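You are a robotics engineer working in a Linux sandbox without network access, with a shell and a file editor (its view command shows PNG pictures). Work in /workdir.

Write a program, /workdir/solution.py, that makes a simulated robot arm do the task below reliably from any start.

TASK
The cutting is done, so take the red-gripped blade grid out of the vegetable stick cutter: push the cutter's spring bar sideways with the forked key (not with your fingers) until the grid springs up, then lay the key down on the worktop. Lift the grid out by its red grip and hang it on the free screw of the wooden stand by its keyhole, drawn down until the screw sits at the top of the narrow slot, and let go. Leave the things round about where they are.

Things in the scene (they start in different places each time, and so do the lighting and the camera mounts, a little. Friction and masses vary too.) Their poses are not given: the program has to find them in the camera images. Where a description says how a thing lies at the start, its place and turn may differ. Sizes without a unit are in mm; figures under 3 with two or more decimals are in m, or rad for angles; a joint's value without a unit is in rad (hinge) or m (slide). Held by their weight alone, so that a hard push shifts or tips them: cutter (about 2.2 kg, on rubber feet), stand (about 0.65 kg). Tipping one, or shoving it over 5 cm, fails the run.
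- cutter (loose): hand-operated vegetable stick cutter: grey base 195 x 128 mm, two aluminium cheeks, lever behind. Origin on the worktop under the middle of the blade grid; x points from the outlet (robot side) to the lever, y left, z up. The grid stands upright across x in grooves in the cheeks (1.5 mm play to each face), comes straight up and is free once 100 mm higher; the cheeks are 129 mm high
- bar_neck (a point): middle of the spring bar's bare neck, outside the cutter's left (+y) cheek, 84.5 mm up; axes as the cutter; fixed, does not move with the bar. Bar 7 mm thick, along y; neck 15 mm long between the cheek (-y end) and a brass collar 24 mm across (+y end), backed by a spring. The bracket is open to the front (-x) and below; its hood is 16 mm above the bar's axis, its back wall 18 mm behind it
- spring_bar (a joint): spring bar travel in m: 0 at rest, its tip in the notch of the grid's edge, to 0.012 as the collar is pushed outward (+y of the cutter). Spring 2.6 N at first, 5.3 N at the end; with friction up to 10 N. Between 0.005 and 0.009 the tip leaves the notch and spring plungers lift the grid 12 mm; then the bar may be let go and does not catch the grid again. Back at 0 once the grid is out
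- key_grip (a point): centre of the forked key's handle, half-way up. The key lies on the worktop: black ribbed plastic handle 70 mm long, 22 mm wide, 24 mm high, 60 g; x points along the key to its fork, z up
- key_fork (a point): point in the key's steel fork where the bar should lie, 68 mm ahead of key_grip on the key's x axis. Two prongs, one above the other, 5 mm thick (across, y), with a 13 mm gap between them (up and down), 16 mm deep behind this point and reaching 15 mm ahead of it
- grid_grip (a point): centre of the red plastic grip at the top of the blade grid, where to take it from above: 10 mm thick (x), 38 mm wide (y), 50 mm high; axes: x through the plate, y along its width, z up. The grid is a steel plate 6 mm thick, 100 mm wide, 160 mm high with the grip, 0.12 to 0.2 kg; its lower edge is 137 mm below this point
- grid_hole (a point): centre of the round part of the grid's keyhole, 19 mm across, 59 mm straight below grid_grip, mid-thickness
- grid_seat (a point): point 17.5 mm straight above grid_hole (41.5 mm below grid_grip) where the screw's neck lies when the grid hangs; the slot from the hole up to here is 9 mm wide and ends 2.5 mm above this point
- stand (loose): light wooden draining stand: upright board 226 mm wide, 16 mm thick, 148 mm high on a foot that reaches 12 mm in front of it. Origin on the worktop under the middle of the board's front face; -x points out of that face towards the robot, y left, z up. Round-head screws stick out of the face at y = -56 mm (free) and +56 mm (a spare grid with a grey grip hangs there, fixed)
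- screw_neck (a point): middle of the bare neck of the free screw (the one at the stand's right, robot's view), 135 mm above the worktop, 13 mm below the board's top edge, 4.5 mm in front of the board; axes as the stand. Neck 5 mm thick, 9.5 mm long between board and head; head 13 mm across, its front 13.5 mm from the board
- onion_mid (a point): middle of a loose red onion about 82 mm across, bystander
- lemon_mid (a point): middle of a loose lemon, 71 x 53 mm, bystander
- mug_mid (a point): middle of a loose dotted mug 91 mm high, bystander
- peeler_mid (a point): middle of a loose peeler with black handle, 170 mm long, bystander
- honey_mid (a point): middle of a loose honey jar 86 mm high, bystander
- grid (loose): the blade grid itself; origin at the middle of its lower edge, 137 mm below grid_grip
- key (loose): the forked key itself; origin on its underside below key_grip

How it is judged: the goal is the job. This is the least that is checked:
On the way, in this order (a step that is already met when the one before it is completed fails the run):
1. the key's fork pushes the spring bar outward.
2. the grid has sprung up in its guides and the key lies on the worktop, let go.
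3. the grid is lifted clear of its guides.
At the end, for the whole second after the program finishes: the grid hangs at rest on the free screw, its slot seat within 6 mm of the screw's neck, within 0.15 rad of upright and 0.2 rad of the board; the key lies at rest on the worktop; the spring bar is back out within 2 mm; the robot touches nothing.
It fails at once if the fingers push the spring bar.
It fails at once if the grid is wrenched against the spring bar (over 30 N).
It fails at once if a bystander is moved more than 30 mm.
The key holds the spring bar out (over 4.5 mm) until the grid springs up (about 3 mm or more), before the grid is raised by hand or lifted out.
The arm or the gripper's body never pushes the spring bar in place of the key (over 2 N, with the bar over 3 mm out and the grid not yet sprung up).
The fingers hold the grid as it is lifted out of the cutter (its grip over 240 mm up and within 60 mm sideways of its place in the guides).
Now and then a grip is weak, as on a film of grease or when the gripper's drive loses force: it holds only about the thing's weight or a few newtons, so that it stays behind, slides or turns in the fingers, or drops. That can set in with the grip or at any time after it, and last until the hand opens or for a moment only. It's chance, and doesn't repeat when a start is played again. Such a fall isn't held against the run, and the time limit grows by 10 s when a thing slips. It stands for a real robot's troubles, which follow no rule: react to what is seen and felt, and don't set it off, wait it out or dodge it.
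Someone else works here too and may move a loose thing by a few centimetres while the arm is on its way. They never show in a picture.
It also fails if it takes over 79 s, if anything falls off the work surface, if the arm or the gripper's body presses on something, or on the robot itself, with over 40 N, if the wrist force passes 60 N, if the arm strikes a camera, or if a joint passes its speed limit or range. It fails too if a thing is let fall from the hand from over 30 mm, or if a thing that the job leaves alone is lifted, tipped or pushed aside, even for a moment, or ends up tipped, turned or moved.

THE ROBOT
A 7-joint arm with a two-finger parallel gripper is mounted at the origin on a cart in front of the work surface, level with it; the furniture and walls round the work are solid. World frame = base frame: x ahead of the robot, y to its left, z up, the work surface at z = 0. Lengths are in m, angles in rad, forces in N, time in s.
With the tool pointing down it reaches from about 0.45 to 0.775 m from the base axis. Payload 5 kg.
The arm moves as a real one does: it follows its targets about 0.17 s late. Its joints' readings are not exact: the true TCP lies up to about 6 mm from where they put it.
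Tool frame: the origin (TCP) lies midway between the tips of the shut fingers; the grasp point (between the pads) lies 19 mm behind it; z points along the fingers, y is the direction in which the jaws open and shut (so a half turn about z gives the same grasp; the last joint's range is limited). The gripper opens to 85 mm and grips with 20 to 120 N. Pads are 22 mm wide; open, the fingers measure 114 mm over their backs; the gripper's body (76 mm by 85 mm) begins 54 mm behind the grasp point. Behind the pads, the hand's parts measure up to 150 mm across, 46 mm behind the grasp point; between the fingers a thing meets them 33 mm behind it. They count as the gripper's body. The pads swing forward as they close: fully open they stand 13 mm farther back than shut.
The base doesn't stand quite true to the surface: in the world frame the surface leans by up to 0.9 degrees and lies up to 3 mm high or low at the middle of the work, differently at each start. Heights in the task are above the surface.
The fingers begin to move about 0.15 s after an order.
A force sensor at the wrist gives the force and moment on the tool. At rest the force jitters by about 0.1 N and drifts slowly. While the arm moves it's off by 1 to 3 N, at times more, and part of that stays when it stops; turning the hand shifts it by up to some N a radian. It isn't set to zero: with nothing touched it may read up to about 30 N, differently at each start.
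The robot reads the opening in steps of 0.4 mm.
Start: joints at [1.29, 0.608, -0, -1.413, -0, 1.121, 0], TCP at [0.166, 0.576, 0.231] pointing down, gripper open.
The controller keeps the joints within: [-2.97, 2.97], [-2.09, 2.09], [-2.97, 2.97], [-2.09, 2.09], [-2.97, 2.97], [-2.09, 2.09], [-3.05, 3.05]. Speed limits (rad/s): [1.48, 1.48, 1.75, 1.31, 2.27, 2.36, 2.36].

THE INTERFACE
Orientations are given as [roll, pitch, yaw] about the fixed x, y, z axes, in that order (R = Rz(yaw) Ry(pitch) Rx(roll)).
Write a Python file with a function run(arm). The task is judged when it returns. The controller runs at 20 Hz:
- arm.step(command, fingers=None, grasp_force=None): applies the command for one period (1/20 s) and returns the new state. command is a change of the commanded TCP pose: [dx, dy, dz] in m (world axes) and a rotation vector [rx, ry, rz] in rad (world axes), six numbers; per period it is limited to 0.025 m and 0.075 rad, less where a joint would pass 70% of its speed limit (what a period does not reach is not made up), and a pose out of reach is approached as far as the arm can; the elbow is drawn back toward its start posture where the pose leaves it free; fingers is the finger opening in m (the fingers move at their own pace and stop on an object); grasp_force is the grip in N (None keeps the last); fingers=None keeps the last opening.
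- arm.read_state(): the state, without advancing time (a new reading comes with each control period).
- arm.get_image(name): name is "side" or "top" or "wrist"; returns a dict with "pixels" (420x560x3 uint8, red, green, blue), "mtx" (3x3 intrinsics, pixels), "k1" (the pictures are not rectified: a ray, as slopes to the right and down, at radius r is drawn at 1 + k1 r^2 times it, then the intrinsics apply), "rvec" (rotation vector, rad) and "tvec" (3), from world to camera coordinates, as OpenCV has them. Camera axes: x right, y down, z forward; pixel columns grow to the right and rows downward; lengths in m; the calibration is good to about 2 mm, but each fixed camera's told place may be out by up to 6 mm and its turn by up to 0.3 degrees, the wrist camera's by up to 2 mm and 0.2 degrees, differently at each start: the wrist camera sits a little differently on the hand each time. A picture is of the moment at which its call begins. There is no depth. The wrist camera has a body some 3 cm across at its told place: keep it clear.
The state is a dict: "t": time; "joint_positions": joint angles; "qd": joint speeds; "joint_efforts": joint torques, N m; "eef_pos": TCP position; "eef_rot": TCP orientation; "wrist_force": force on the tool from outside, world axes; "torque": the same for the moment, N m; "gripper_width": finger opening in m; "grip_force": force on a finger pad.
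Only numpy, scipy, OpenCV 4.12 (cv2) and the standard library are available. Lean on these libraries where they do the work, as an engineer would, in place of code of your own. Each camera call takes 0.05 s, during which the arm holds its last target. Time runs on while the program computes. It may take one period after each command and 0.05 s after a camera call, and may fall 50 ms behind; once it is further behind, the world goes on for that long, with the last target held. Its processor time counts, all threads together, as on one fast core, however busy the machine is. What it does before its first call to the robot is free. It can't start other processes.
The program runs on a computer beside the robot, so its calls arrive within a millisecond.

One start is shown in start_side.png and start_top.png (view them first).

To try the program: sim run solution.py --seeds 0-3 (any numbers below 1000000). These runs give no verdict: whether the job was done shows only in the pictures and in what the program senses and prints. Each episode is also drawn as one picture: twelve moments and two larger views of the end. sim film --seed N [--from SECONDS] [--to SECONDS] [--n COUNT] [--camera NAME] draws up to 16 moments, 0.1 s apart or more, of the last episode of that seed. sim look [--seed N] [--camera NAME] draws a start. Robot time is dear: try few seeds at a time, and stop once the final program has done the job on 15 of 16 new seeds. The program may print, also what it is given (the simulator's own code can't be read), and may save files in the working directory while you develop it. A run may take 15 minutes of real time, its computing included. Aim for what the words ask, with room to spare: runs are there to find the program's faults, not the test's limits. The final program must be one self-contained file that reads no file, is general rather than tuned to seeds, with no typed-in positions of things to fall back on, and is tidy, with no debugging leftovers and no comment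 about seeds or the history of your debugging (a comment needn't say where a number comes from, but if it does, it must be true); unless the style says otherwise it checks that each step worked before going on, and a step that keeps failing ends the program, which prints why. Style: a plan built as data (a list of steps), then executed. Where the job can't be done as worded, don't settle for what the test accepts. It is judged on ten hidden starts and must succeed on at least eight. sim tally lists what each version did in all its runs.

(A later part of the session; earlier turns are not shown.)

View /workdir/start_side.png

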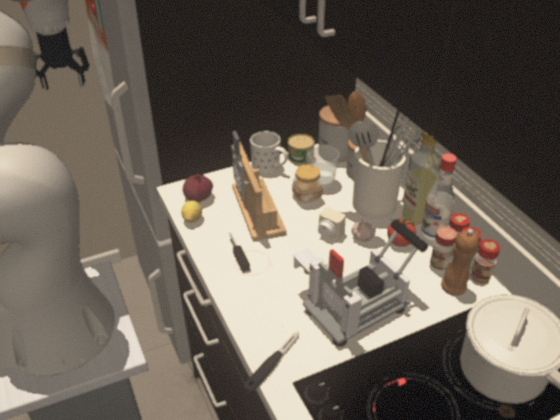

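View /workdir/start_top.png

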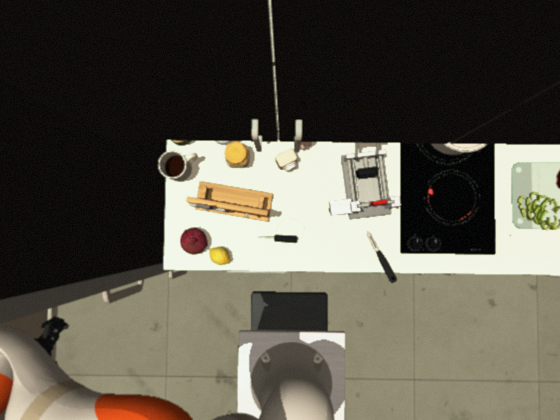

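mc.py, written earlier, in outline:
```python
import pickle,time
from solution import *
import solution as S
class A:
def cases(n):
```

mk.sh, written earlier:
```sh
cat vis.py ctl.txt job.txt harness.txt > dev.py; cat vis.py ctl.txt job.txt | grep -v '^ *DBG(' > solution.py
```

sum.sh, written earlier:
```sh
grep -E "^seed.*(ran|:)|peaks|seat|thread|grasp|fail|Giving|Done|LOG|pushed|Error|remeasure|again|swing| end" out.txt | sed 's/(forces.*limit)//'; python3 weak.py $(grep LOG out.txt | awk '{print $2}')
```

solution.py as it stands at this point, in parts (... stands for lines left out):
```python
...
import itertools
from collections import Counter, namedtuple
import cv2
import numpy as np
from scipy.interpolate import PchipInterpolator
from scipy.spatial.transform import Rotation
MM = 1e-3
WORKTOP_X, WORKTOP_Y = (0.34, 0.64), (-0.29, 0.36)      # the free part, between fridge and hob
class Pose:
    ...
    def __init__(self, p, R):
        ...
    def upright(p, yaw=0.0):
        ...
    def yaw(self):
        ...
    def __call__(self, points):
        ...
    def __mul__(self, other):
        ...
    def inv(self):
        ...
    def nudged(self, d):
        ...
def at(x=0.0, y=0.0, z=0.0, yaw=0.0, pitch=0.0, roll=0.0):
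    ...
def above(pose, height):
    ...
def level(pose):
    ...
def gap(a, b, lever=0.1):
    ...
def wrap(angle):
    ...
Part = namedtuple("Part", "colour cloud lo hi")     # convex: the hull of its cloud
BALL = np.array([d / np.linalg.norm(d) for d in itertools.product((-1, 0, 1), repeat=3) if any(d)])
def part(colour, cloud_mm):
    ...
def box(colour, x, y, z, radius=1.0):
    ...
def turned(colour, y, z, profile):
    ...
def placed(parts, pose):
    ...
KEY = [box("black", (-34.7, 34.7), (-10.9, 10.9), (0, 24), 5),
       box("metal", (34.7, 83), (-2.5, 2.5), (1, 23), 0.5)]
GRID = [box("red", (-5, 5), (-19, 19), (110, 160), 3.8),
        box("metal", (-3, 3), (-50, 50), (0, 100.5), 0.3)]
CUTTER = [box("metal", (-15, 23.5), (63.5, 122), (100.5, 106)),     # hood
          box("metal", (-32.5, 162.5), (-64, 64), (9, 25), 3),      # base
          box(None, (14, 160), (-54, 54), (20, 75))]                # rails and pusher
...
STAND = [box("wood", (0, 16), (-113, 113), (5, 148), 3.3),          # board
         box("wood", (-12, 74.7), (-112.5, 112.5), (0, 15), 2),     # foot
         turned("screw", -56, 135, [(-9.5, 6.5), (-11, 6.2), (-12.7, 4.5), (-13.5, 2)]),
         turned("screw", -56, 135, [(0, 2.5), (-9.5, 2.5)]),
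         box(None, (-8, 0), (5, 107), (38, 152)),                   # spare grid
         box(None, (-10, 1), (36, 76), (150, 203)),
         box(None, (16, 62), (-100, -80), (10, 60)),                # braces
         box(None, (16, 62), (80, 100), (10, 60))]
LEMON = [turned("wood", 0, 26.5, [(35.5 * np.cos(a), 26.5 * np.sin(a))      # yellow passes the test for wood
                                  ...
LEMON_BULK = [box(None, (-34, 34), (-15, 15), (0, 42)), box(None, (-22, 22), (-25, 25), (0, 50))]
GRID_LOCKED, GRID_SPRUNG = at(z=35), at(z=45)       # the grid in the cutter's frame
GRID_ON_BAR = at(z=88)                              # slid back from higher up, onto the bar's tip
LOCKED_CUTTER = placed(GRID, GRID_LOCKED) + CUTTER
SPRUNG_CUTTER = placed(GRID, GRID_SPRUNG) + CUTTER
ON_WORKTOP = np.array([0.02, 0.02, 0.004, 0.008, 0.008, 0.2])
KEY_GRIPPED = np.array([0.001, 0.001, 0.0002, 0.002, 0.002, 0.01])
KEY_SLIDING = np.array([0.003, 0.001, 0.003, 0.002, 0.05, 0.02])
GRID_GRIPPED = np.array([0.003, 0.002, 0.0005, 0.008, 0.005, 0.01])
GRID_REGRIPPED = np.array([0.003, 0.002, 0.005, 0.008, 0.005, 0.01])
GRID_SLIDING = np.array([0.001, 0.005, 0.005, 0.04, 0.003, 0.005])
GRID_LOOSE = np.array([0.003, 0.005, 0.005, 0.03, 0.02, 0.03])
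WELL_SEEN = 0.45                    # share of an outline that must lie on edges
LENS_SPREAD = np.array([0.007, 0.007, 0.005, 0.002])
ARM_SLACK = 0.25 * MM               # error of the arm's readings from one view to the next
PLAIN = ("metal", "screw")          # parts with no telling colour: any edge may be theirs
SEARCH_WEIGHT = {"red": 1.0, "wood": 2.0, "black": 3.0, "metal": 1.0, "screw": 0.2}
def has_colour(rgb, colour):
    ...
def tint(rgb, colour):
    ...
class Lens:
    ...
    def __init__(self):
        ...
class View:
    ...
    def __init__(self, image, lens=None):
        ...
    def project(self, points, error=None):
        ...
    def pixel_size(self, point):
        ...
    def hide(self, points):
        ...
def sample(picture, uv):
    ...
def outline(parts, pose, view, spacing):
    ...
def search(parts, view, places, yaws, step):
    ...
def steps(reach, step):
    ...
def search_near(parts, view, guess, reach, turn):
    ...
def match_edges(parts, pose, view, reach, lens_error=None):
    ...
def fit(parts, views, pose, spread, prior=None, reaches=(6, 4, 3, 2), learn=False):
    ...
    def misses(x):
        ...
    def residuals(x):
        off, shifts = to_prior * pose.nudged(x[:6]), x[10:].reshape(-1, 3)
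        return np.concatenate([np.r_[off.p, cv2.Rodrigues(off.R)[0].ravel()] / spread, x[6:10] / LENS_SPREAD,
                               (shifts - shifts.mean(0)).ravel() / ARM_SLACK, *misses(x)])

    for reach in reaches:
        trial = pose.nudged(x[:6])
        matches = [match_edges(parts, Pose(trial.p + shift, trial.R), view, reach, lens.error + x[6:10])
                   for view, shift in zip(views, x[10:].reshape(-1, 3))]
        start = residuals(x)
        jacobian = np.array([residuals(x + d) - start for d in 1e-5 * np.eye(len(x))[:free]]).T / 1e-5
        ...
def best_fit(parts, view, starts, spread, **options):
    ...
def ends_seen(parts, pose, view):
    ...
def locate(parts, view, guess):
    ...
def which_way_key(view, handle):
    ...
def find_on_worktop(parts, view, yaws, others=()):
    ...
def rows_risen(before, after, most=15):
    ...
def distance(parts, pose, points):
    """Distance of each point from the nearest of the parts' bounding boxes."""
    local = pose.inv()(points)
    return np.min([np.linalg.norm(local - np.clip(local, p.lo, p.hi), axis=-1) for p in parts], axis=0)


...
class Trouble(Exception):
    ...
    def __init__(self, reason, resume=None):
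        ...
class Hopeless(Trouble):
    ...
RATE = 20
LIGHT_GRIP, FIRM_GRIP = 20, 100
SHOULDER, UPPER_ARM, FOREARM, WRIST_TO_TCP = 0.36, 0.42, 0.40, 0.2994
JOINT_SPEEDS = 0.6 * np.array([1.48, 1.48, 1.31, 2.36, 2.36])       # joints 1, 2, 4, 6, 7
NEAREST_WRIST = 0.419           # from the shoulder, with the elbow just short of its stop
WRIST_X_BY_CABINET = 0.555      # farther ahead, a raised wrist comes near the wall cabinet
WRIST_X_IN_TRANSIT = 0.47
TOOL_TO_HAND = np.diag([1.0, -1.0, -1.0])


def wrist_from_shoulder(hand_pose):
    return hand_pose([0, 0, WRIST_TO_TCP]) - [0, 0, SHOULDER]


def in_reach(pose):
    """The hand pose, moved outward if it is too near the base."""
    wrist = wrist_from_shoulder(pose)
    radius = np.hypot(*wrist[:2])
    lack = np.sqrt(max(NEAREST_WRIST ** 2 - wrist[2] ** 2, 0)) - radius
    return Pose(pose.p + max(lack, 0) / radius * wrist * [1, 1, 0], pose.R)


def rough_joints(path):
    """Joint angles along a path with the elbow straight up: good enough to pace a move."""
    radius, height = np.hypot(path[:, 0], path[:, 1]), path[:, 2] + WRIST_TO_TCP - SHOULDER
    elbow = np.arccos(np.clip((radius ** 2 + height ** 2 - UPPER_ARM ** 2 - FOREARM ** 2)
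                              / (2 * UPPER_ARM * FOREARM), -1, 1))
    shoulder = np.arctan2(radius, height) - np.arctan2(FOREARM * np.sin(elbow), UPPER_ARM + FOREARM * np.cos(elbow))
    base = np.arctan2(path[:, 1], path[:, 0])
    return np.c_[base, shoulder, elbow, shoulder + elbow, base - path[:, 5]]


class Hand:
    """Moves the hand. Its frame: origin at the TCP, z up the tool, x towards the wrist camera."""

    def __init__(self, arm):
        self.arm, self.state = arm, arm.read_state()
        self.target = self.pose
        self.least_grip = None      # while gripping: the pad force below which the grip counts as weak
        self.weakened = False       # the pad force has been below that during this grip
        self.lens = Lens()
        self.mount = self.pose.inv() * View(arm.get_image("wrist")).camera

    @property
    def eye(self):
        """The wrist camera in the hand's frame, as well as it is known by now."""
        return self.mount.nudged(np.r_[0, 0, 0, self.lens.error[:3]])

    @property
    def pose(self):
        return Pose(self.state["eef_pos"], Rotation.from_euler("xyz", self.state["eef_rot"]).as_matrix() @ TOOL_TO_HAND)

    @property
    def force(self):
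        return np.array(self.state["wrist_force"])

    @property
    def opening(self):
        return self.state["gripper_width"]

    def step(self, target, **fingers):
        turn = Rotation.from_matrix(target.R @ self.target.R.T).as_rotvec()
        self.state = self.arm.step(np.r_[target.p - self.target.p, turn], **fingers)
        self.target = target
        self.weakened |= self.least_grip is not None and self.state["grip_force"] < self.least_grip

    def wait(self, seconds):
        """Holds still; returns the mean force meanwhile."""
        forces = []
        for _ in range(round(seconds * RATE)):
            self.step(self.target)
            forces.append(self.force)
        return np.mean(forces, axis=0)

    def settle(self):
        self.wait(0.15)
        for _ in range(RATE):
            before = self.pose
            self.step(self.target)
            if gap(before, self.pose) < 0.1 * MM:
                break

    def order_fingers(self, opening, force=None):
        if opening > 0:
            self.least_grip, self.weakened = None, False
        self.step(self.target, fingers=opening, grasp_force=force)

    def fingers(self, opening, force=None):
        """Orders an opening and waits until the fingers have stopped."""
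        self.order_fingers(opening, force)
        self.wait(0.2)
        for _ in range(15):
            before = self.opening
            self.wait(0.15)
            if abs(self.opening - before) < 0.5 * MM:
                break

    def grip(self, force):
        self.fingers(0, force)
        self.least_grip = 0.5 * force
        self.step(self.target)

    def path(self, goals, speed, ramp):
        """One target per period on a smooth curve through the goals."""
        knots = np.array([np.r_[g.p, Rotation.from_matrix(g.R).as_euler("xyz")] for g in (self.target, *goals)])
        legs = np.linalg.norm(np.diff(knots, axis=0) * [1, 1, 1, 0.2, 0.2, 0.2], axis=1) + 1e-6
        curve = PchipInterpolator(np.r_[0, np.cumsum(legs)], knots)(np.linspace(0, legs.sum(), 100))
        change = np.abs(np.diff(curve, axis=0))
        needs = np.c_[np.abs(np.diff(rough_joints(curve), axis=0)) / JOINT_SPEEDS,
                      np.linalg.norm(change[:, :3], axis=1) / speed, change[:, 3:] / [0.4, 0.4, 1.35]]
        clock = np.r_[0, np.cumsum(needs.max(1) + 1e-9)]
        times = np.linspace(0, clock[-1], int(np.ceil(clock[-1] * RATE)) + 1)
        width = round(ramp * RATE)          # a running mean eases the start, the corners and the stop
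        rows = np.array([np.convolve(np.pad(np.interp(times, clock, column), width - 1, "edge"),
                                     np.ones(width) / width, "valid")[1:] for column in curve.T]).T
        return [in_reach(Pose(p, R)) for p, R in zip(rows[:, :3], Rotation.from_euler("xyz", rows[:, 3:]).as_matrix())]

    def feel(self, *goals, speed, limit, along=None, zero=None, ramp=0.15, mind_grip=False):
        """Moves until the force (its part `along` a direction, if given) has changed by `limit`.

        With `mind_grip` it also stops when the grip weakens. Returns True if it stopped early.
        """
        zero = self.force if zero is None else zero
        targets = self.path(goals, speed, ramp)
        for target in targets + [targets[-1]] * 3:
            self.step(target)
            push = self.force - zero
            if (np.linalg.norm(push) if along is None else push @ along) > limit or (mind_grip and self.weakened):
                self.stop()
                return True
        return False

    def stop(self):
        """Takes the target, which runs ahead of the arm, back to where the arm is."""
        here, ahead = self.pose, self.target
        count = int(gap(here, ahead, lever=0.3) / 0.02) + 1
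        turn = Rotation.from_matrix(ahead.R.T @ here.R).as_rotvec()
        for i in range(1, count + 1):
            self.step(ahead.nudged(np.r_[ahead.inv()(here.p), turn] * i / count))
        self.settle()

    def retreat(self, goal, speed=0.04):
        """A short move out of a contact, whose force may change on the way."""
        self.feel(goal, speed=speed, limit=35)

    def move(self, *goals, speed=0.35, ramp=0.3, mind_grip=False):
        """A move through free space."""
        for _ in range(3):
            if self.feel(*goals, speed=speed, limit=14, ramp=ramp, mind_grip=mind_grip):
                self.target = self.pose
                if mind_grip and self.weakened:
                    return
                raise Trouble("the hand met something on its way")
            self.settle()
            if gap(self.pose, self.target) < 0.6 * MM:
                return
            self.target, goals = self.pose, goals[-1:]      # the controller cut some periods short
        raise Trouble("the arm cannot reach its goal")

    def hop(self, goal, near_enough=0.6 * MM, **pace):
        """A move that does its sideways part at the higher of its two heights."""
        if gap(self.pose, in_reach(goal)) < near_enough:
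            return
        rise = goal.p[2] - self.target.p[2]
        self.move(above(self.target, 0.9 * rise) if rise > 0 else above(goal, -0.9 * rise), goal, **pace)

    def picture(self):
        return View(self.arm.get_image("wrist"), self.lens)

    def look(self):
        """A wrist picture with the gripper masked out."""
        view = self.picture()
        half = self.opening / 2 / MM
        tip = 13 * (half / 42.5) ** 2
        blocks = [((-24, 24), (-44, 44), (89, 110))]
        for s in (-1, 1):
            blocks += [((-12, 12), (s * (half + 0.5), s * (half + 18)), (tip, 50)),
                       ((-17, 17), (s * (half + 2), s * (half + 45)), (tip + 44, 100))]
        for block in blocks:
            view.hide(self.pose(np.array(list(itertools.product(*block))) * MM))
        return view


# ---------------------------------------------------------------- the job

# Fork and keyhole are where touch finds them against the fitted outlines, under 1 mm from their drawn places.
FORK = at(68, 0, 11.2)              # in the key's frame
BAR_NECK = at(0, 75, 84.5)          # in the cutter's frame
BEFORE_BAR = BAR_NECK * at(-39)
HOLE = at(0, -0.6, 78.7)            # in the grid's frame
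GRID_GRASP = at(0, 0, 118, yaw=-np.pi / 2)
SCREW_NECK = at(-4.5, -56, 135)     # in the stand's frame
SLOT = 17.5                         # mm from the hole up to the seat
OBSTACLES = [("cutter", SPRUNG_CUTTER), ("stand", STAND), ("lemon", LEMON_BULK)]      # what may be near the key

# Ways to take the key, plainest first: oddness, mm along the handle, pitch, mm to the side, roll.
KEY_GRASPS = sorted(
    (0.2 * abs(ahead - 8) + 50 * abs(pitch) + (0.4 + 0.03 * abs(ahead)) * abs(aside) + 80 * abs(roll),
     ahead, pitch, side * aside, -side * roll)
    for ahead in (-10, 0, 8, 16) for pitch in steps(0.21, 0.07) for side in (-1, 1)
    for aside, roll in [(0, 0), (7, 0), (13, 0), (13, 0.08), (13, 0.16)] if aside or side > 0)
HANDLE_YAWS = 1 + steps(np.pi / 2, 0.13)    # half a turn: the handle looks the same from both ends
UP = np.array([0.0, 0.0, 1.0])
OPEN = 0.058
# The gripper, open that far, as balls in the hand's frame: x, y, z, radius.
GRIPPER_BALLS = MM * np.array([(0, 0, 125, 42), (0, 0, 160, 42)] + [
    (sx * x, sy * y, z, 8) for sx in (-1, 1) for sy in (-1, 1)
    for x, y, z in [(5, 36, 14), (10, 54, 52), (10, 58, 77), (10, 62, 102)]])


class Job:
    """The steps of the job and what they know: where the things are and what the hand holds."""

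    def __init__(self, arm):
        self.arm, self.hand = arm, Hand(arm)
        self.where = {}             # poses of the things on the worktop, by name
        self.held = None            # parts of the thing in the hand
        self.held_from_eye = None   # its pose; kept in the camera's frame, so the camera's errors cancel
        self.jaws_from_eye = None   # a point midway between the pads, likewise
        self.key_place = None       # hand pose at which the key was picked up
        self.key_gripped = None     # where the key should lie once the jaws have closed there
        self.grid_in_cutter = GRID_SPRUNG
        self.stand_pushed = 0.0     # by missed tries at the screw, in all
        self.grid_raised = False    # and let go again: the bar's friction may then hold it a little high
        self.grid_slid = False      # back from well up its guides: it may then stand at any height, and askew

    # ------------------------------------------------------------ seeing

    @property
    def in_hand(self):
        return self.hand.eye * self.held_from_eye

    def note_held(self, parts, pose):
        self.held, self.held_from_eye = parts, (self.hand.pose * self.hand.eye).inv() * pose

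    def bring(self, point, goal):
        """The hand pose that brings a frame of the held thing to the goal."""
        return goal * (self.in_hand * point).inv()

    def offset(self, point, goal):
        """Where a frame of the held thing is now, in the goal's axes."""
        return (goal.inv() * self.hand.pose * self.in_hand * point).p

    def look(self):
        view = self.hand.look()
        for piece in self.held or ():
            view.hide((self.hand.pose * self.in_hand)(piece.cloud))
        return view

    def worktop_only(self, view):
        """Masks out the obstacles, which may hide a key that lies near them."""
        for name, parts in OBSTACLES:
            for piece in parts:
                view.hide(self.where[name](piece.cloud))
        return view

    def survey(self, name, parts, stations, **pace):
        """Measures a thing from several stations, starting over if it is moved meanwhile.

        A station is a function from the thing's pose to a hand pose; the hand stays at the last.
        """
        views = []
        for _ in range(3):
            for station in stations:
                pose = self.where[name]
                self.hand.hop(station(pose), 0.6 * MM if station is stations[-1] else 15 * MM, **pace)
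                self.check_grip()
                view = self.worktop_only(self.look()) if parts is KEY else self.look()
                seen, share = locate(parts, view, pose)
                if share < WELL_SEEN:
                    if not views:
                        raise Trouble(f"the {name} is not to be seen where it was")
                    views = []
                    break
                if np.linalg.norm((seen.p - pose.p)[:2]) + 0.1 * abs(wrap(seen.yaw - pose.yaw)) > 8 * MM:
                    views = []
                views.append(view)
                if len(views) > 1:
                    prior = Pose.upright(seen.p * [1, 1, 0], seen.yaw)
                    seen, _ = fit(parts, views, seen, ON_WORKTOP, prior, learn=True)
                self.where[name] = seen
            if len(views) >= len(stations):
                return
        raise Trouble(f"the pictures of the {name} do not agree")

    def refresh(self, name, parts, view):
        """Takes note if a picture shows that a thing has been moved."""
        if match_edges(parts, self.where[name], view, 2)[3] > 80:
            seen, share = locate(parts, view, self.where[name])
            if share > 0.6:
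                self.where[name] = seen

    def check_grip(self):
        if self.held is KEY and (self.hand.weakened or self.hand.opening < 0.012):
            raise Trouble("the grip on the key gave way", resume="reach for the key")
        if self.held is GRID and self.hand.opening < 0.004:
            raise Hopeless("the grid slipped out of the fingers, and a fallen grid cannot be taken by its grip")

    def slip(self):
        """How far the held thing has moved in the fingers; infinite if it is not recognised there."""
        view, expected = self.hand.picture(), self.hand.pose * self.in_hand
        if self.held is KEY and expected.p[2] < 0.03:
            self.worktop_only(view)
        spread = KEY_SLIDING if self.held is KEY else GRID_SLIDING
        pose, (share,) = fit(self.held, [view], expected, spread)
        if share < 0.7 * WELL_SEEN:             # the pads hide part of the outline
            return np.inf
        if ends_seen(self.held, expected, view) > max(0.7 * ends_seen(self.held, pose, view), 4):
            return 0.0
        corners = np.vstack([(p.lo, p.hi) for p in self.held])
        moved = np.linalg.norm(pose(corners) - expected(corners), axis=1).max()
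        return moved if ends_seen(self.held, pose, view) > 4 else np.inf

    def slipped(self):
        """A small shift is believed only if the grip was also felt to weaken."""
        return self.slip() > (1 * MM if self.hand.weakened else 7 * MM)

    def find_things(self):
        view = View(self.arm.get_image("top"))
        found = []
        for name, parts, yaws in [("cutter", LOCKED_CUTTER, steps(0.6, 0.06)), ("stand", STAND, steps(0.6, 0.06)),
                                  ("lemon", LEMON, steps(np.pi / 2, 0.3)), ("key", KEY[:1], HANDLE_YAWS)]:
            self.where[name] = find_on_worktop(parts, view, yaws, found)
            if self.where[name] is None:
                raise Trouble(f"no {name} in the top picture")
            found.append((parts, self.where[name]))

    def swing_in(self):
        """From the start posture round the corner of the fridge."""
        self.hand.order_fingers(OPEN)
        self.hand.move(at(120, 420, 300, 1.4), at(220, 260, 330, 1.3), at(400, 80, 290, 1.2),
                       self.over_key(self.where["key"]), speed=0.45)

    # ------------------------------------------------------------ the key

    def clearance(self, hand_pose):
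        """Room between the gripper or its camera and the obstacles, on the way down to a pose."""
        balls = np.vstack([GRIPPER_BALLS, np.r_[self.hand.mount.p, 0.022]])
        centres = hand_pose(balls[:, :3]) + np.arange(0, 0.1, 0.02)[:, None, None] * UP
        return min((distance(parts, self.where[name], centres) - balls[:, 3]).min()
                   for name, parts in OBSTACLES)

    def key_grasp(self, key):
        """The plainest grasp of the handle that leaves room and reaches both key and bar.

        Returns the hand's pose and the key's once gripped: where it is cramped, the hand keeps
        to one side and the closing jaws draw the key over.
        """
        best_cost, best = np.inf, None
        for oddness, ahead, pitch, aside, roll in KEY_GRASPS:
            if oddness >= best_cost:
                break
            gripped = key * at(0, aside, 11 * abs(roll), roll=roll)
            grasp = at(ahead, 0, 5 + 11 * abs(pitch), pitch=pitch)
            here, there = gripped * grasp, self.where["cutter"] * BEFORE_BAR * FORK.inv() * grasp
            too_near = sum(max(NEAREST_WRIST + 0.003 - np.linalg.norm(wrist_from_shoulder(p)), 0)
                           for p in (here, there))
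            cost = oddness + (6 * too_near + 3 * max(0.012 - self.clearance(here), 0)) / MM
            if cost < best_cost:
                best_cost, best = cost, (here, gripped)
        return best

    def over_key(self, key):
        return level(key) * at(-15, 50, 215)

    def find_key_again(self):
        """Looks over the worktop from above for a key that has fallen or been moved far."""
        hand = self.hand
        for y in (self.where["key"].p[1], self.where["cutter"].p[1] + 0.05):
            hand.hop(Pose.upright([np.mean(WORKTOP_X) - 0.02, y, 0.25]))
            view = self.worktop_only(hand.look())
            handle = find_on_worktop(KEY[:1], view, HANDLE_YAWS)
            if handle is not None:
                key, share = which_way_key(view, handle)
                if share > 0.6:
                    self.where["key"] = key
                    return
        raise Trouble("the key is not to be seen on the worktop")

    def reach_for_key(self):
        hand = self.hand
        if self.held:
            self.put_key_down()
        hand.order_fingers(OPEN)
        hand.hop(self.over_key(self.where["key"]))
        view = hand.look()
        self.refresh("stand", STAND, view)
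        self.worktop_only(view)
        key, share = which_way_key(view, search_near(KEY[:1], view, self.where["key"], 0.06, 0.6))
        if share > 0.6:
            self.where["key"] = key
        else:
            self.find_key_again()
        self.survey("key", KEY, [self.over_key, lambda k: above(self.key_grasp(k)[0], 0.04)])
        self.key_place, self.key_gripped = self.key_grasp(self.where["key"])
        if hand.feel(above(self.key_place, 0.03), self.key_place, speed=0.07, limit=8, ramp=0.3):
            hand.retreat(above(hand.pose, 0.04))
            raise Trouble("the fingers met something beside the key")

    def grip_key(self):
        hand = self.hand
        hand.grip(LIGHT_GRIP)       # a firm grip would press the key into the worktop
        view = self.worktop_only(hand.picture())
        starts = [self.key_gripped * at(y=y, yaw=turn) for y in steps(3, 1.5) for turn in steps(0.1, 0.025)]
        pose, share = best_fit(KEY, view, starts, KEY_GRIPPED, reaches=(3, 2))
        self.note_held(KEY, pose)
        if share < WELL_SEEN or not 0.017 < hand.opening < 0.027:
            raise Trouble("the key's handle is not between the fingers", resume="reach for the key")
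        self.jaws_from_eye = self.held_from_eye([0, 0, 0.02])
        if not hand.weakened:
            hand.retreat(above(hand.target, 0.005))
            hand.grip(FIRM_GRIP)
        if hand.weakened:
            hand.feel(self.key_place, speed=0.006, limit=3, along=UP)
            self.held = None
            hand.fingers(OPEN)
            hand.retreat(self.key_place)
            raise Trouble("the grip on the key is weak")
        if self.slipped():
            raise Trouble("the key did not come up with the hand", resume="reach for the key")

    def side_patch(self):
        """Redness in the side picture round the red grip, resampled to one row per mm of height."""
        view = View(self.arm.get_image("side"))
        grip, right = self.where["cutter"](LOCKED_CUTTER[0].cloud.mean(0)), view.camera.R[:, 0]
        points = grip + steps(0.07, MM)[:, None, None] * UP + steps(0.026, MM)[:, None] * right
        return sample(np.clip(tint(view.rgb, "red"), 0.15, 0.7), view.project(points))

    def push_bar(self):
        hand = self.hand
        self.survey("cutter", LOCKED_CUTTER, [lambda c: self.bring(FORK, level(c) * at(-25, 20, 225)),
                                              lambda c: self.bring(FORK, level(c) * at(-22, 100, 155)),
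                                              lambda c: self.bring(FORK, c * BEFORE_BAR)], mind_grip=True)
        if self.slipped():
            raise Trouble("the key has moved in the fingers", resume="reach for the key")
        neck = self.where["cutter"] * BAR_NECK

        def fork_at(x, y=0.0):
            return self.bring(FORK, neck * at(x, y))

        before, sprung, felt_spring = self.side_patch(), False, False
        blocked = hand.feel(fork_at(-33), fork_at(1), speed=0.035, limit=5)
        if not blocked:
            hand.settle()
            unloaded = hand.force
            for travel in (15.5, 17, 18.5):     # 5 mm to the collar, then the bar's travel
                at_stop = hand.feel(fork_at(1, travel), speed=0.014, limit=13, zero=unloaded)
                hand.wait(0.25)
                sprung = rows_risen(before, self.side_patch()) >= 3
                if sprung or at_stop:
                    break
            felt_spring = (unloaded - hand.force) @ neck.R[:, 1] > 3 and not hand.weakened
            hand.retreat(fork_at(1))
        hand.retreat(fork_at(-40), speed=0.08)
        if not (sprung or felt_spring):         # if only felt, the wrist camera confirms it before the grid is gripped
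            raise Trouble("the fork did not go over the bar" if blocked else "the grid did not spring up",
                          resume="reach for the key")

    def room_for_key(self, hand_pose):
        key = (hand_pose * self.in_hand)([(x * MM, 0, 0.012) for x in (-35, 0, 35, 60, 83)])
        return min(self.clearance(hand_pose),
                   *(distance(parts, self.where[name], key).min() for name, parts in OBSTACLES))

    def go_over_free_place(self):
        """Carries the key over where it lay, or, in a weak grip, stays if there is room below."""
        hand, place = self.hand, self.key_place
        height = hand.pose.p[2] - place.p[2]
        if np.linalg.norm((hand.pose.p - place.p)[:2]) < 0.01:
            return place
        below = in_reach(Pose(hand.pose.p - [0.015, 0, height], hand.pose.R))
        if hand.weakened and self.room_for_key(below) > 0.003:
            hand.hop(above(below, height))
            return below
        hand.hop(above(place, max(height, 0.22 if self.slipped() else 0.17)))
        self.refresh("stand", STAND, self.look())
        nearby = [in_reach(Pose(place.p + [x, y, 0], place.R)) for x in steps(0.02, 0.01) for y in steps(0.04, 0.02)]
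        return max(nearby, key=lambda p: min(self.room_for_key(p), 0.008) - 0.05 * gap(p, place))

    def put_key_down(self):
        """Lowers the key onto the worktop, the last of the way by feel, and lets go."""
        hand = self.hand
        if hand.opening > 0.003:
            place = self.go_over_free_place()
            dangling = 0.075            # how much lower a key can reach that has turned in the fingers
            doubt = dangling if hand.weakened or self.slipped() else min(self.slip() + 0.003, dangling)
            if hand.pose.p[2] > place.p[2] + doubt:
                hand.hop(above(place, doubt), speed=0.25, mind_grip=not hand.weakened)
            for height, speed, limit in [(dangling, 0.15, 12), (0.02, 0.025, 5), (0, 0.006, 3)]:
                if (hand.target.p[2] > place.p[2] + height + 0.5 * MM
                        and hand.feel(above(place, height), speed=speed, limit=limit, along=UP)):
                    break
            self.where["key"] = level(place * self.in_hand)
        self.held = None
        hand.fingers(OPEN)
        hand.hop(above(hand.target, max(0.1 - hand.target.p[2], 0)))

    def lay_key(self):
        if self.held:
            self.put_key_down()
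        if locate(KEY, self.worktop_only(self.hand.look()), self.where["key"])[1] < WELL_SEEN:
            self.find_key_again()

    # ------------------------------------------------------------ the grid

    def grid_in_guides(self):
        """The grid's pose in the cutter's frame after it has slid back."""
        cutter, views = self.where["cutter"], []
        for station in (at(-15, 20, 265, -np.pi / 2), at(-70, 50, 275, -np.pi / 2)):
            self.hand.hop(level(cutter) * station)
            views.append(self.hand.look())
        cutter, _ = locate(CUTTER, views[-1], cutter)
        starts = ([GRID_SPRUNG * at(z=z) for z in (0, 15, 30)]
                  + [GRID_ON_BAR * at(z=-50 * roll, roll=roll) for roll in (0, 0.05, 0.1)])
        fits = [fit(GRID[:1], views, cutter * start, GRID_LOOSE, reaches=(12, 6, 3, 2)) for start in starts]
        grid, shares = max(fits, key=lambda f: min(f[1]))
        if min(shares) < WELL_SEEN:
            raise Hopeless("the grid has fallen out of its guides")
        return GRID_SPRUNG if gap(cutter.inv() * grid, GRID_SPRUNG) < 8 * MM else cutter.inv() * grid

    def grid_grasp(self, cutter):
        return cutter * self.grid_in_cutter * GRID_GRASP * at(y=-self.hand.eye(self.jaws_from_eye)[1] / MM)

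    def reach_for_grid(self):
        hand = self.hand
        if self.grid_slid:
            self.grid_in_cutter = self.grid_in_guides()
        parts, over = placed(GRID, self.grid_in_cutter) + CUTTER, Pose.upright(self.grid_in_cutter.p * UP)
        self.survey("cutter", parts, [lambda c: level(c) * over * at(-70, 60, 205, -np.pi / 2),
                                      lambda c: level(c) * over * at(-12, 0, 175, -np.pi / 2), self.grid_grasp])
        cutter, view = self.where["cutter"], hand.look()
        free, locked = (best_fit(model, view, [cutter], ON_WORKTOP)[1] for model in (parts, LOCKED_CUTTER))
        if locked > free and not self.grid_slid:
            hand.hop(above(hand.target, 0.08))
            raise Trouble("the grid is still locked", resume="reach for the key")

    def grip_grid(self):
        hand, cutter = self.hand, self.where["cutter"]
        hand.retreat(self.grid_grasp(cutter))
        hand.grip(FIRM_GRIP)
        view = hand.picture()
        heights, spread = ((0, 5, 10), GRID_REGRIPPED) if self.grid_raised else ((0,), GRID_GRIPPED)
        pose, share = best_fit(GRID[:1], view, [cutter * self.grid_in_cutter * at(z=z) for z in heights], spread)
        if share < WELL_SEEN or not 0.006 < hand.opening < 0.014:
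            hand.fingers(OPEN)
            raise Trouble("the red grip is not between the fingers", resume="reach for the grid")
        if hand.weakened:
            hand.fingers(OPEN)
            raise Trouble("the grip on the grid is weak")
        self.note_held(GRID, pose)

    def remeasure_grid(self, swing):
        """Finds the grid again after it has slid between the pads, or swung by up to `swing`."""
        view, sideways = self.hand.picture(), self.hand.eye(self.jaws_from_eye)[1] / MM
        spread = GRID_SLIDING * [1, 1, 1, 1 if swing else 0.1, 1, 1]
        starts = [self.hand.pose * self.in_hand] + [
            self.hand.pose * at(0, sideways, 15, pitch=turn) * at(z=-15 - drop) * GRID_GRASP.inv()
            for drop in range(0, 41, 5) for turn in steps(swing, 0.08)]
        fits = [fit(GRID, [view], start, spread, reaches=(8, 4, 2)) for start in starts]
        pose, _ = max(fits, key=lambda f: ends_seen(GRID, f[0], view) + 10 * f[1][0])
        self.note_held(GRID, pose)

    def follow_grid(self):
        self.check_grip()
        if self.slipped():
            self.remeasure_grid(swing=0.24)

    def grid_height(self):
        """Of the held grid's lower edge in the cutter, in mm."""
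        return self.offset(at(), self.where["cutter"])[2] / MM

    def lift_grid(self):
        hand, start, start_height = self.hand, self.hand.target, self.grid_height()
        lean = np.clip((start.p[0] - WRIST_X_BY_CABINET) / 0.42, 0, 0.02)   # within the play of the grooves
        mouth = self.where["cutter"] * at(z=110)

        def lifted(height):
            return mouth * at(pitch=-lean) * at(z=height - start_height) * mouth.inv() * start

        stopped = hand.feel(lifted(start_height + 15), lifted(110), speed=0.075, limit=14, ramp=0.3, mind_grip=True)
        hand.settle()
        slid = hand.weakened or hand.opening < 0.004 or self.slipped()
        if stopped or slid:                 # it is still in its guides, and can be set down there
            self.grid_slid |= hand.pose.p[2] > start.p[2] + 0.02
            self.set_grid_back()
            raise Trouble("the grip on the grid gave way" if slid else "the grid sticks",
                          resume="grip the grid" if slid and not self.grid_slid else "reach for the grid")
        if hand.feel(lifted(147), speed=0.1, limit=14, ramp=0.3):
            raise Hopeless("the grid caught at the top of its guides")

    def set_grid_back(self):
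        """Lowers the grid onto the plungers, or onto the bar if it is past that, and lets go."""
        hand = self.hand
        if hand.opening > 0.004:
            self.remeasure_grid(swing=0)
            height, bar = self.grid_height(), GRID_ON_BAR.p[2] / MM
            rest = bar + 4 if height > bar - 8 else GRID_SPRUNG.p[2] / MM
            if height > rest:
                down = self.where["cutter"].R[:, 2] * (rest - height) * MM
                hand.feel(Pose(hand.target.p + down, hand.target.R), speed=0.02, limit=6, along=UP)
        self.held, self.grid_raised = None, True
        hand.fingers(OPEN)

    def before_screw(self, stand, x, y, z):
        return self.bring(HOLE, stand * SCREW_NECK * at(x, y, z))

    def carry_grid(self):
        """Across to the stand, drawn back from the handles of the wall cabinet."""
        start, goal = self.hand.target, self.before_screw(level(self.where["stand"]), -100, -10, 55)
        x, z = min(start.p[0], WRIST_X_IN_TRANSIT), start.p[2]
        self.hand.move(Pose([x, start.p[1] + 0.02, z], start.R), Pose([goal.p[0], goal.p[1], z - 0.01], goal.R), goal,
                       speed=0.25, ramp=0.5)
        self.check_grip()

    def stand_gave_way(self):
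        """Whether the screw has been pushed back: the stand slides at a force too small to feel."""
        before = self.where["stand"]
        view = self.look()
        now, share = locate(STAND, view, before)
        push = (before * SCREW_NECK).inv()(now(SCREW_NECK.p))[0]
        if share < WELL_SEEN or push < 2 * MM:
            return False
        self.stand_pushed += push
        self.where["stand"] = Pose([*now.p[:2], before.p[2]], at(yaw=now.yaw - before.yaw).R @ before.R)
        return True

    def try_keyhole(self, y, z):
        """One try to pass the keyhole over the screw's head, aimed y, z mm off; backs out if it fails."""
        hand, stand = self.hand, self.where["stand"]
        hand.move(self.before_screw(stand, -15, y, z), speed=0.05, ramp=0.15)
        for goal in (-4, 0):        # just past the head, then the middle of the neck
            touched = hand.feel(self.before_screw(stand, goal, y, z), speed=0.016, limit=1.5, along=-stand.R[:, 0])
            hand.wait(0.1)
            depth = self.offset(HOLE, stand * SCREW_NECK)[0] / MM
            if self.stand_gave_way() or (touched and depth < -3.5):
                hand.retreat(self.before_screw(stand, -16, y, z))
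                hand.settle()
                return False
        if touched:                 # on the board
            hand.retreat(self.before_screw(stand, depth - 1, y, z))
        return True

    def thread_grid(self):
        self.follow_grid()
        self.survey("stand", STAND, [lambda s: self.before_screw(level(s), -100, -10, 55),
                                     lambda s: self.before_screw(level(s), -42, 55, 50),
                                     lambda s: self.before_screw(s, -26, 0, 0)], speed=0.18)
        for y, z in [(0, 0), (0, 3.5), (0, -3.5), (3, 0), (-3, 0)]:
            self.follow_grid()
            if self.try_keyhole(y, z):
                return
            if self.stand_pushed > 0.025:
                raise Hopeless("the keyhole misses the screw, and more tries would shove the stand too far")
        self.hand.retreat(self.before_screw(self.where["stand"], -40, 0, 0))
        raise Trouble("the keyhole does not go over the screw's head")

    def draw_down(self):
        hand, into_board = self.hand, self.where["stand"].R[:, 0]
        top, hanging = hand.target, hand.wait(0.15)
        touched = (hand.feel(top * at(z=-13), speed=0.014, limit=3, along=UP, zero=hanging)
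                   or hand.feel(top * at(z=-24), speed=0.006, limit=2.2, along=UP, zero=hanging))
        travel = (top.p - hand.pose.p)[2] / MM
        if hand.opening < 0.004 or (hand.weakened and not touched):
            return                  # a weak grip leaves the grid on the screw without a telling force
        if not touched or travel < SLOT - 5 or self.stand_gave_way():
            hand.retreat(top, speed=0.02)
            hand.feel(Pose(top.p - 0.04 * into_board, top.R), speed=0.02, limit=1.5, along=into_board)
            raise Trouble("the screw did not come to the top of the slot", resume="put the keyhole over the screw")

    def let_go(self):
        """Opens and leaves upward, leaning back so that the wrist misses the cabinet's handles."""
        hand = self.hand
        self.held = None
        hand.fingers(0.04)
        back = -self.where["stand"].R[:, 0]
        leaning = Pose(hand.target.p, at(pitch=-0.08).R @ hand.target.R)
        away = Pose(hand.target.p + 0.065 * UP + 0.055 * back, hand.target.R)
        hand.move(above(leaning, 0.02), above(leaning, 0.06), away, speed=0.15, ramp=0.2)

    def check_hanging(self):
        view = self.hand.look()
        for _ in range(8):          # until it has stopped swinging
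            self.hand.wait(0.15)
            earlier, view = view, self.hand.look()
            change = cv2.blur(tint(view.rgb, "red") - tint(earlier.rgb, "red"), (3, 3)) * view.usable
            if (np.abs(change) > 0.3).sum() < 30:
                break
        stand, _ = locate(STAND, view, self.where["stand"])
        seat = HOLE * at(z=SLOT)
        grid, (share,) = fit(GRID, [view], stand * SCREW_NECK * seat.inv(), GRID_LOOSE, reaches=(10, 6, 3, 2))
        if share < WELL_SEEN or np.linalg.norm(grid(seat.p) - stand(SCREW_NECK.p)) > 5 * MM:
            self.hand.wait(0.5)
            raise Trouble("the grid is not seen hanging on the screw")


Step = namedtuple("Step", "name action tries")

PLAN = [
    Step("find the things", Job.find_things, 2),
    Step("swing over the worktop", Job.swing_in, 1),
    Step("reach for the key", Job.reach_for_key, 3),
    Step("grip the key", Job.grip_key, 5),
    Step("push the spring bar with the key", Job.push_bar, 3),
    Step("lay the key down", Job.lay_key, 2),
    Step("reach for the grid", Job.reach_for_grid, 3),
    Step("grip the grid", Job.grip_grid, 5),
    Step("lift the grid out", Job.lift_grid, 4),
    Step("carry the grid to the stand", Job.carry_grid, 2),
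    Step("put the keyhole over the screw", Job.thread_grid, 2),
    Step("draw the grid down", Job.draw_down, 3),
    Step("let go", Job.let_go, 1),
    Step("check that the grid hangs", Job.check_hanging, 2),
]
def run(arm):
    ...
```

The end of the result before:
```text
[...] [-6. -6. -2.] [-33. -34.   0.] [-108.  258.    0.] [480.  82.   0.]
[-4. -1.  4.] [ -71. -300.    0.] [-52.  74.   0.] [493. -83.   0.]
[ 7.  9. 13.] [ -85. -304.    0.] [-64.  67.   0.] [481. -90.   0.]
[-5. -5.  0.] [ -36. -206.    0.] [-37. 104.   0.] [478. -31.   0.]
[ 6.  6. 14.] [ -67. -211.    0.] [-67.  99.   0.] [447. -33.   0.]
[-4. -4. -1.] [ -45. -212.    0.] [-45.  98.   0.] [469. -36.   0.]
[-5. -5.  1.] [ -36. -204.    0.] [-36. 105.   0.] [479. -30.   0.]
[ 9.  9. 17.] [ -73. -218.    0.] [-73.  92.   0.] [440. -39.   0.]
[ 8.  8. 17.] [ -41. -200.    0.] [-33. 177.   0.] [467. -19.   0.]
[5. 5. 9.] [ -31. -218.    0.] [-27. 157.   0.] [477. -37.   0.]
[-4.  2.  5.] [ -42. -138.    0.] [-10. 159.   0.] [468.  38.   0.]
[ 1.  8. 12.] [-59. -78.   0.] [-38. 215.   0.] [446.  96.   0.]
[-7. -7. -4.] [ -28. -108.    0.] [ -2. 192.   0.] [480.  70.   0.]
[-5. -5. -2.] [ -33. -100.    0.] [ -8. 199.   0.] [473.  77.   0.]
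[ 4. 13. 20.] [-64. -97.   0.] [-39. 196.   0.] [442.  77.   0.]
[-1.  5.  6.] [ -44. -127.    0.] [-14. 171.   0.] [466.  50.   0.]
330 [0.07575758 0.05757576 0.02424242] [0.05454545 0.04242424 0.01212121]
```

```bash
cd /workdir && cat > ed3.py <<'EOF'
exec(open('ed.py').read().split("sub('ctl")[0])
sub('vis.py',[("for d in 1e-5 * np.eye(len(x))[:free]]).T / 1e-5","for d in 1e-4 * np.eye(len(x))[:free]]).T / 1e-4"),
('''nearest of the parts' bounding boxes."""''','''nearest of the parts' bounding boxes, with all that lies under them."""'''),
("np.clip(local, p.lo, p.hi)","np.clip(local, p.lo * [1, 1, 0], p.hi)")])
s=open('job.txt').read()
a,b=s.index('    def key_grasp('),s.index('    def over_key(')
s=s[:a]+'''    def key_grasp(self, key):
        """The plainest grasp of the handle that leaves room, if possible one that also suits the bar.

        Where it is cramped, the hand leans and keeps to one side, and the closing jaws draw the key over.
        """
        best_cost, best = np.inf, None
        at_bar = self.where["cutter"] * BEFORE_BAR * FORK.inv()
        for oddness, drawn, grasp, handy in KEY_GRASPS:
            if oddness >= best_cost:
                break
            here, short_at_bar = key * drawn * grasp, too_near(at_bar * grasp) / MM
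            suits_bar = handy and short_at_bar < 6
            cost = oddness + 6 * too_near(here) / MM + (4 * short_at_bar if suits_bar else 40)
            if cost < best_cost:
                room = self.clearance(in_reach(here)) / MM
                cost += 3 * max(12 - room, 0) + 20 * max(5 - room, 0)
                if room > 0 and cost < best_cost:
                    best_cost, best = cost, KeyGrasp(here, key * drawn, suits_bar)
        if best is None:
            raise Trouble("there is no room for the gripper round the key")
        return best

'''+s[b:]
a,b=s.index('# Ways to take the key'),s.index('HANDLE_YAWS =')
s=s[:a].rstrip('\n')+'\n'+s[b:]
s=s.replace('''

class Job:''','''
KeyGrasp = namedtuple("KeyGrasp", "hand key suits_bar")     # the poses once the jaws have closed


def ways_to_take_key():
    """Each: how odd it is, how the key is drawn over, the hand on the key, whether it is handy to work with."""
    sideways = [(0, 0)] + [(side * aside, -side * roll) for side in (-1, 1)
                           for aside, roll in [(7, 0), (13, 0), (13, 0.08), (13, 0.16), (13, 0.22)]]
    for ahead, pitch, (aside, roll) in itertools.product((-20, -10, 0, 8, 16, 24), steps(0.35, 0.07), sideways):
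        yield (0.2 * abs(ahead - 8) + 50 * abs(pitch) + (0.4 + 0.03 * abs(ahead)) * abs(aside) + 80 * abs(roll),
               at(0, aside, 11 * abs(roll), roll=roll), at(ahead, 0, 5 + 11 * abs(pitch), pitch=pitch),
               abs(ahead) < 20 and abs(pitch) < 0.25)


KEY_GRASPS = sorted(ways_to_take_key(), key=lambda way: way[0])


class Job:''')
open('job.txt','w').write(s)
sub('ctl.txt',[('''def in_reach(pose):''','''def too_near(hand_pose):
    """By how much a hand pose is nearer the base than the arm reaches with ease."""
    return max(NEAREST_WRIST + 3 * MM - np.linalg.norm(wrist_from_shoulder(hand_pose)), 0)


def in_reach(pose):''')])
sub('job.txt',[
("(0, 0, 160, 42)]","(0, 0, 160, 42), (0, 0, 215, 55)]"),
("above(self.key_grasp(k)[0], 0.04)","above(self.key_grasp(k).hand, 0.04)"),
('''self.key_place, self.key_gripped = self.key_grasp(self.where["key"])''','''self.grasp = self.key_grasp(self.where["key"])
        self.key_place = self.grasp.hand'''),
("self.key_gripped * at(y=y","self.grasp.key * at(y=y"),
('''        self.key_place = None       # hand pose at which the key was picked up
        self.key_gripped = None     # where the key should lie once the jaws have closed there
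''','''        self.grasp = None           # how the key was taken
        self.key_place = None       # hand pose at which the held key lies on the worktop
'''),
('''    def side_patch(self):''','''    def check_key_grasp(self):
        """A key that lay too cramped for a working grasp is moved into the open, to be taken afresh."""
        if self.grasp.suits_bar:
            return
        start = self.key_place

        def shifted(shift):
            return in_reach(Pose(start.p + shift, start.R))

        def merit(shift):
            plain = level(shifted(shift) * self.in_hand) * at(8, 0, 5)
            on_the_way = min(self.room_for_key(shifted(share * shift)) for share in (0.3, 0.6, 1))
            return (10 * min(on_the_way, 0.004) + min(self.clearance(plain), 0.03)
                    - 0.5 * too_near(plain) - 0.1 * np.linalg.norm(shift))

        shifts = [np.array([x, y, 0]) * MM for x in range(-60, 16, 15) for y in range(-30, 61, 15)]
        self.key_place = shifted(max(shifts, key=merit))
        DBG('grasp shift', None, None, self.key_place, list((self.key_place.p - start.p) / MM))
        self.hand.retreat(above(self.key_place, 0.005), speed=0.08)
        raise Trouble("this grasp would not reach the bar", resume="reach for the key")

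    def side_patch(self):'''),
('''    Step("push the spring''','''    Step("check that the grasp suits the bar", Job.check_key_grasp, 3),
    Step("push the spring'''),
])
EOF
cp job.txt job_v19.txt; python3 ed3.py && sh mk.sh && awk 'length>120' solution.py
cat > mc2.py <<'EOF'
from mc import *
n=bad=sh=again=0;T=0
j.hand.retreat=lambda *a,**k:None
for k in cases(12):
    n+=1;t=time.time()
    try:g=j.key_grasp(k)
    except Trouble: bad+=1;continue
    T=max(T,time.time()-t)
    if not g.suits_bar:
        sh+=1;j.grasp=g;j.key_place=g.hand;j.held=KEY;j.held_from_eye=j.hand.eye.inv()*g.hand.inv()*g.key;t=time.time()
        try:j.check_key_grasp()
        except Trouble:pass
        t=time.time()-t
        k2=level(j.key_place*j.in_hand);g2=j.key_grasp(k2);again+=not g2.suits_bar
        r=k.inv()*g.hand
        print(np.round(r.p*1e3),Rotation.from_matrix(r.R).as_euler('xyz').round(2),'%.0f'%(j.clearance(in_reach(g.hand))*1e3),'near %.0f'%(too_near(g.hand)*1e3),np.round((k2.p-k.p)*1e3),np.round(k2.p*1e3),g2.suits_bar,'%.0f'%(j.clearance(g2.hand)*1e3),'%.2f'%t)
print(n,bad,sh,again,T)
EOF
python3 mc2.py
cat > fz.py <<'EOF'
import pickle,os
from solution import *
rng=np.random.default_rng(1);n=0;D=[]
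for r in sorted(os.listdir('d'))[::-1]:
    if not r.startswith('r_22'):continue
    for d in pickle.load(open('d/'+r,'rb'))['dbg']:
        if d['im'] is None or not d['parts'] or d['tag'][:3]=='top':continue
        le=Lens();le.error=d['lens'];v=View(d['im'],le);v.usable=d['usable'].astype(np.float32);P=[Part(*p) for p in d['parts']];p=Pose(*d['pose'])
        if d['tag'] in('key1','cutter1','stand1'):
            q,s=locate(P,v,p*at(*rng.uniform(-30,30,2),yaw=rng.uniform(-.2,.2)));D.append((d['tag'],np.linalg.norm((q.p-p.p)[:2])*1e3,s))
        if n%3==0:locate(P,v,p*at(*rng.uniform(-200,200,2),yaw=rng.uniform(-1,1)))
        n+=1
    if n>500:break
print(n,len(D),np.percentile([d[1] for d in D],[50,90,99]),[d for d in D if d[1]>5])
EOF
python3 fz.py
```

```text
[-20.  14.  10.] [-0.17 -0.35  0.06] 9 near 0 [-27. -44.   2.] [436.  14.   2.] True 19 0.08
[-20.   0.   7.] [ 0.   -0.21 -0.  ] 12 near 0 [-48. -32.   0.] [417.  14.   0.] True 23 0.09
[-20.   0.   7.] [ 0.   -0.21 -0.  ] 11 near 0 [-60. -30.   0.] [409.  12.   0.] True 22 0.09
[-20.  14.  10.] [-0.17 -0.35  0.06] 3 near 0 [-37. -40.   2.] [441.  15.   2.] True 19 0.08
[-20.  14.   9.] [-0.08 -0.28  0.02] 11 near 0 [-53. -36.   1.] [419. -99.   1.] True 27 0.08
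[-20.   7.   9.] [-0.   -0.35  0.  ] 12 near 0 [-42. -43.   0.] [ 391. -108.    0.] True 14 0.08
[-20.  13.   9.] [-0.   -0.35  0.  ] 9 near 0 [-41. -44.   0.] [ 400. -102.    0.] True 10 0.09
[24. 14. 10.] [-0.09  0.35 -0.03] 6 near 0 [-24.   9.   1.] [438. -12.   1.] True 12 0.08
[24.  7.  9.] [0.   0.35 0.  ] 8 near 0 [-6.  4. -0.] [461. -17.  -0.] False 8 0.08
[-20.  14.  10.] [-0.09 -0.35  0.03] 6 near 0 [-56. -36.   1.] [410. -28.   1.] True 14 0.09
[-20.  15.  11.] [-0.23 -0.34  0.08] 4 near 0 [-63. -37.   2.] [411. -37.   2.] True 19 0.08
[24. 15. 10.] [-0.22 -0.2   0.05] 0 near 0 [-17.  -4.   2.] [463.  82.   2.] True 5 0.08
[-20.  14.  10.] [-0.17 -0.35  0.06] 4 near 1 [-39. -43.   2.] [ 454. -126.    2.] True 12 0.09
[-10.  13.   7.] [-0.08 -0.07  0.01] 8 near 0 [-14. -32.   1.] [432.  65.   1.] True 12 0.08
[ 0. 13.  7.] [-0.08 -0.07  0.01] 13 near 1 [-13. -19.   1.] [429.  58.   1.] True 9 0.08
[16. 14.  9.] [-0.16 -0.21  0.03] 5 near 2 [-13.  -3.   2.] [453.  47.   2.] True 11 0.09
328 6 16 1 0.23910188674926758
393 161 [ 0.0807653   0.32217321 62.6627098 ] [('cutter1', np.float64(71.479787472668), np.float64(0.11238532110091744)), ('cutter1', np.float64(25.020268957143546), np.float64(0.22509225092250923)), ('cutter1', np.float64(63.00593387151), np.float64(0.10256410256410256)), ('cutter1', np.float64(17.841985884247396), np.float64(0.15891472868217055)), ('cutter1', np.float64(27.258415388365115), np.float64(0.21700879765395895)), ('cutter1', np.float64(62.43389375509209), np.float64(0.14838709677419354)), ('cutter1', np.float64(30.54439545374069), np.float64(0.2088607594936709))]
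```

```bash
cd /workdir && sed -i 's/for y in range(-30, 61, 15)\]/for y in range(0, 61, 15)]    # not to the peeler/' job.txt && sh mk.sh && awk 'length>120' solution.py; python3 mc2.py; sim run dev.py --seeds 402 > out.txt; sh sum.sh; grep -E "refresh|keyheld|stand " out.txt
```

```text
[-20.  14.  10.] [-0.17 -0.35  0.06] 9 near 0 [-13.  -1.   2.] [450.  57.   2.] True 10 0.06
[-20.   0.   7.] [ 0.   -0.21 -0.  ] 12 near 0 [-44.  -0.   0.] [421.  46.   0.] True 15 0.06
[-20.   0.   7.] [ 0.   -0.21 -0.  ] 11 near 0 [-55.  15.   0.] [414.  57.   0.] True 23 0.06
[-20.  14.  10.] [-0.17 -0.35  0.06] 3 near 0 [-28.  -0.   2.] [451.  54.   2.] True 9 0.06
[-20.  14.   9.] [-0.08 -0.28  0.02] 11 near 0 [-40. -10.   1.] [432. -72.   1.] True 14 0.06
[-20.   7.   9.] [-0.   -0.35  0.  ] 12 near 0 [-27. -19.   0.] [406. -84.   0.] True 5 0.06
[-20.  13.   9.] [-0.   -0.35  0.  ] 9 near 0 [-12.   5.   0.] [429. -53.   0.] False 9 0.06
[24. 14. 10.] [-0.09  0.35 -0.03] 6 near 0 [-24.   9.   1.] [438. -12.   1.] True 12 0.06
[24.  7.  9.] [0.   0.35 0.  ] 8 near 0 [-6.  4. -0.] [461. -17.  -0.] False 8 0.06
[-20.  14.  10.] [-0.09 -0.35  0.03] 6 near 0 [-43.   0.   1.] [423.   9.   1.] True 12 0.06
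[-20.  15.  11.] [-0.23 -0.34  0.08] 4 near 0 [-50.  -5.   2.] [424.  -5.   2.] True 12 0.06
[24. 15. 10.] [-0.22 -0.2   0.05] 0 near 0 [-17.  -4.   2.] [463.  82.   2.] True 5 0.06
[-20.  14.  10.] [-0.17 -0.35  0.06] 4 near 1 [-11.   6.   2.] [482. -77.   2.] True 8 0.06
[-10.  13.   7.] [-0.08 -0.07  0.01] 8 near 0 [-17.  -1.   1.] [428.  95.   1.] True 8 0.06
[ 0. 13.  7.] [-0.08 -0.07  0.01] 13 near 1 [-15.  -3.   1.] [428.  74.   1.] True 11 0.06
[16. 14.  9.] [-0.16 -0.21  0.03] 5 near 2 [-13.  -3.   2.] [453.  47.   2.] True 11 0.06
328 6 16 2 0.23613905906677246
seed 402: ran (72.6 s, 4.35 s of it while the program computed)
  peaks : {'wrist_N': 15.12, 'joint_speed': 0.6}; upsets: ['key was moved 20 mm at 2.9 s']
    7.3 grasp <[ 8.  14.3  9.7] [-166. -276.   46.]> 0.007507
    10.2 grasp shift <[439.2  81.2   8.1] [-163. -276. 1836.]> [-5.41 -0.22  0.  ]
    'check that the grasp suits the bar' failed, trying again: this grasp would not reach the bar
    18.0 grasp <[ 0. 13.  5.] [0. 0. 0.]> 0.008382
    21.0 grasp shift <[412.1  71.    4.4] [   1.    0. 1788.]> [-15.   0.   0.]
    'check that the grasp suits the bar' failed, trying again: this grasp would not reach the bar
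    28.1 grasp <[16.   0.   6.5] [  0. 140.  -0.]> 0.01748
    39.9 pushed 15.5 10 [-0.69 -5.16 -0.78]
    54.7 sprung? 0.8438 0.758
    65.1 thread False -4.181
    65.2 gaveway <[499.  174.6  -1.3] [  0.  -0. 101.]> 0.8553 0.3312
    65.9 thread False -0.1756
    66.0 gaveway <[499.  174.5  -0.7] [-5.  2. 98.]> 0.8947 0.4168
    68.7 seat True 17.79 [-0.22 -0.33  3.34]
    68.8 gaveway <[499.2 174.1  -1.7] [-4.  2. 98.]> 0.9429 0.6364
    71.2 end <[499.5 115.1  38.9] [-57.   1. 102.]> 0.7609 <[-1.3 -0.4  1.4] [-57.  -3.   2.]> <[ 0.   0.5 -0.1] [3. 5. 1.]>
    Done: the grid hangs on the stand and the key lies on the worktop.
    LOG r_22265367
seed 402 drawn, picture: /workdir/pics/film_68_402.png
r_22265367 4 [(8.6, 0.5), (8.7, 0.2), (8.7, 0.2), (29.4, 0.3)]
    0.5 top stand <[496.5 180.    0. ] [  0.   0. 100.]>
    4.0 refresh stand <[502.5 174.   -1.8] [-5. -5. 90.]> 0.9205
    9.2 keyheld <[446.7  74.9  -0.1] [-157.   -1. 1781.]> 0.5638 <[-8.8  0.8 -6. ] [ -3. 280. -11.]> 0.02287 20.08
    16.2 refresh stand <[499.5 171.9  -2.5] [-8.  0. 91.]> 0.9444
    20.0 keyheld <[426.5  70.7  -0.5] [   2.    0. 1784.]> 0.7898 <[-0.1  0.6 -5. ] [ 1.  0. -4.]> 0.02138 24.06
    26.3 refresh stand <[501.1 170.5  -2.9] [-14.  -1.  89.]> 0.9264
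    30.0 keyheld <[410.7  70.6   0.6] [   4.    0. 1787.]> 0.7973 <[-14.8   0.6  -8.7] [  -0. -140.    4.]> 0.02138 23.81
    43.9 refresh stand <[502.5 172.9  -2.4] [-12.  -6.  94.]> 0.9244
    61.7 stand <[498.1 174.7  -2.1] [-3.  1. 97.]> [0.87 0.93] [ 2.3   3.42 -4.86 -0.12]
    63.2 stand <[498.7 176.2  -1.3] [-2. -1. 99.]> [0.82 0.93 0.9 ] [-1.56  2.06 -7.27 -0.13]
    Done: the grid hangs on the stand and the key lies on the worktop.
```

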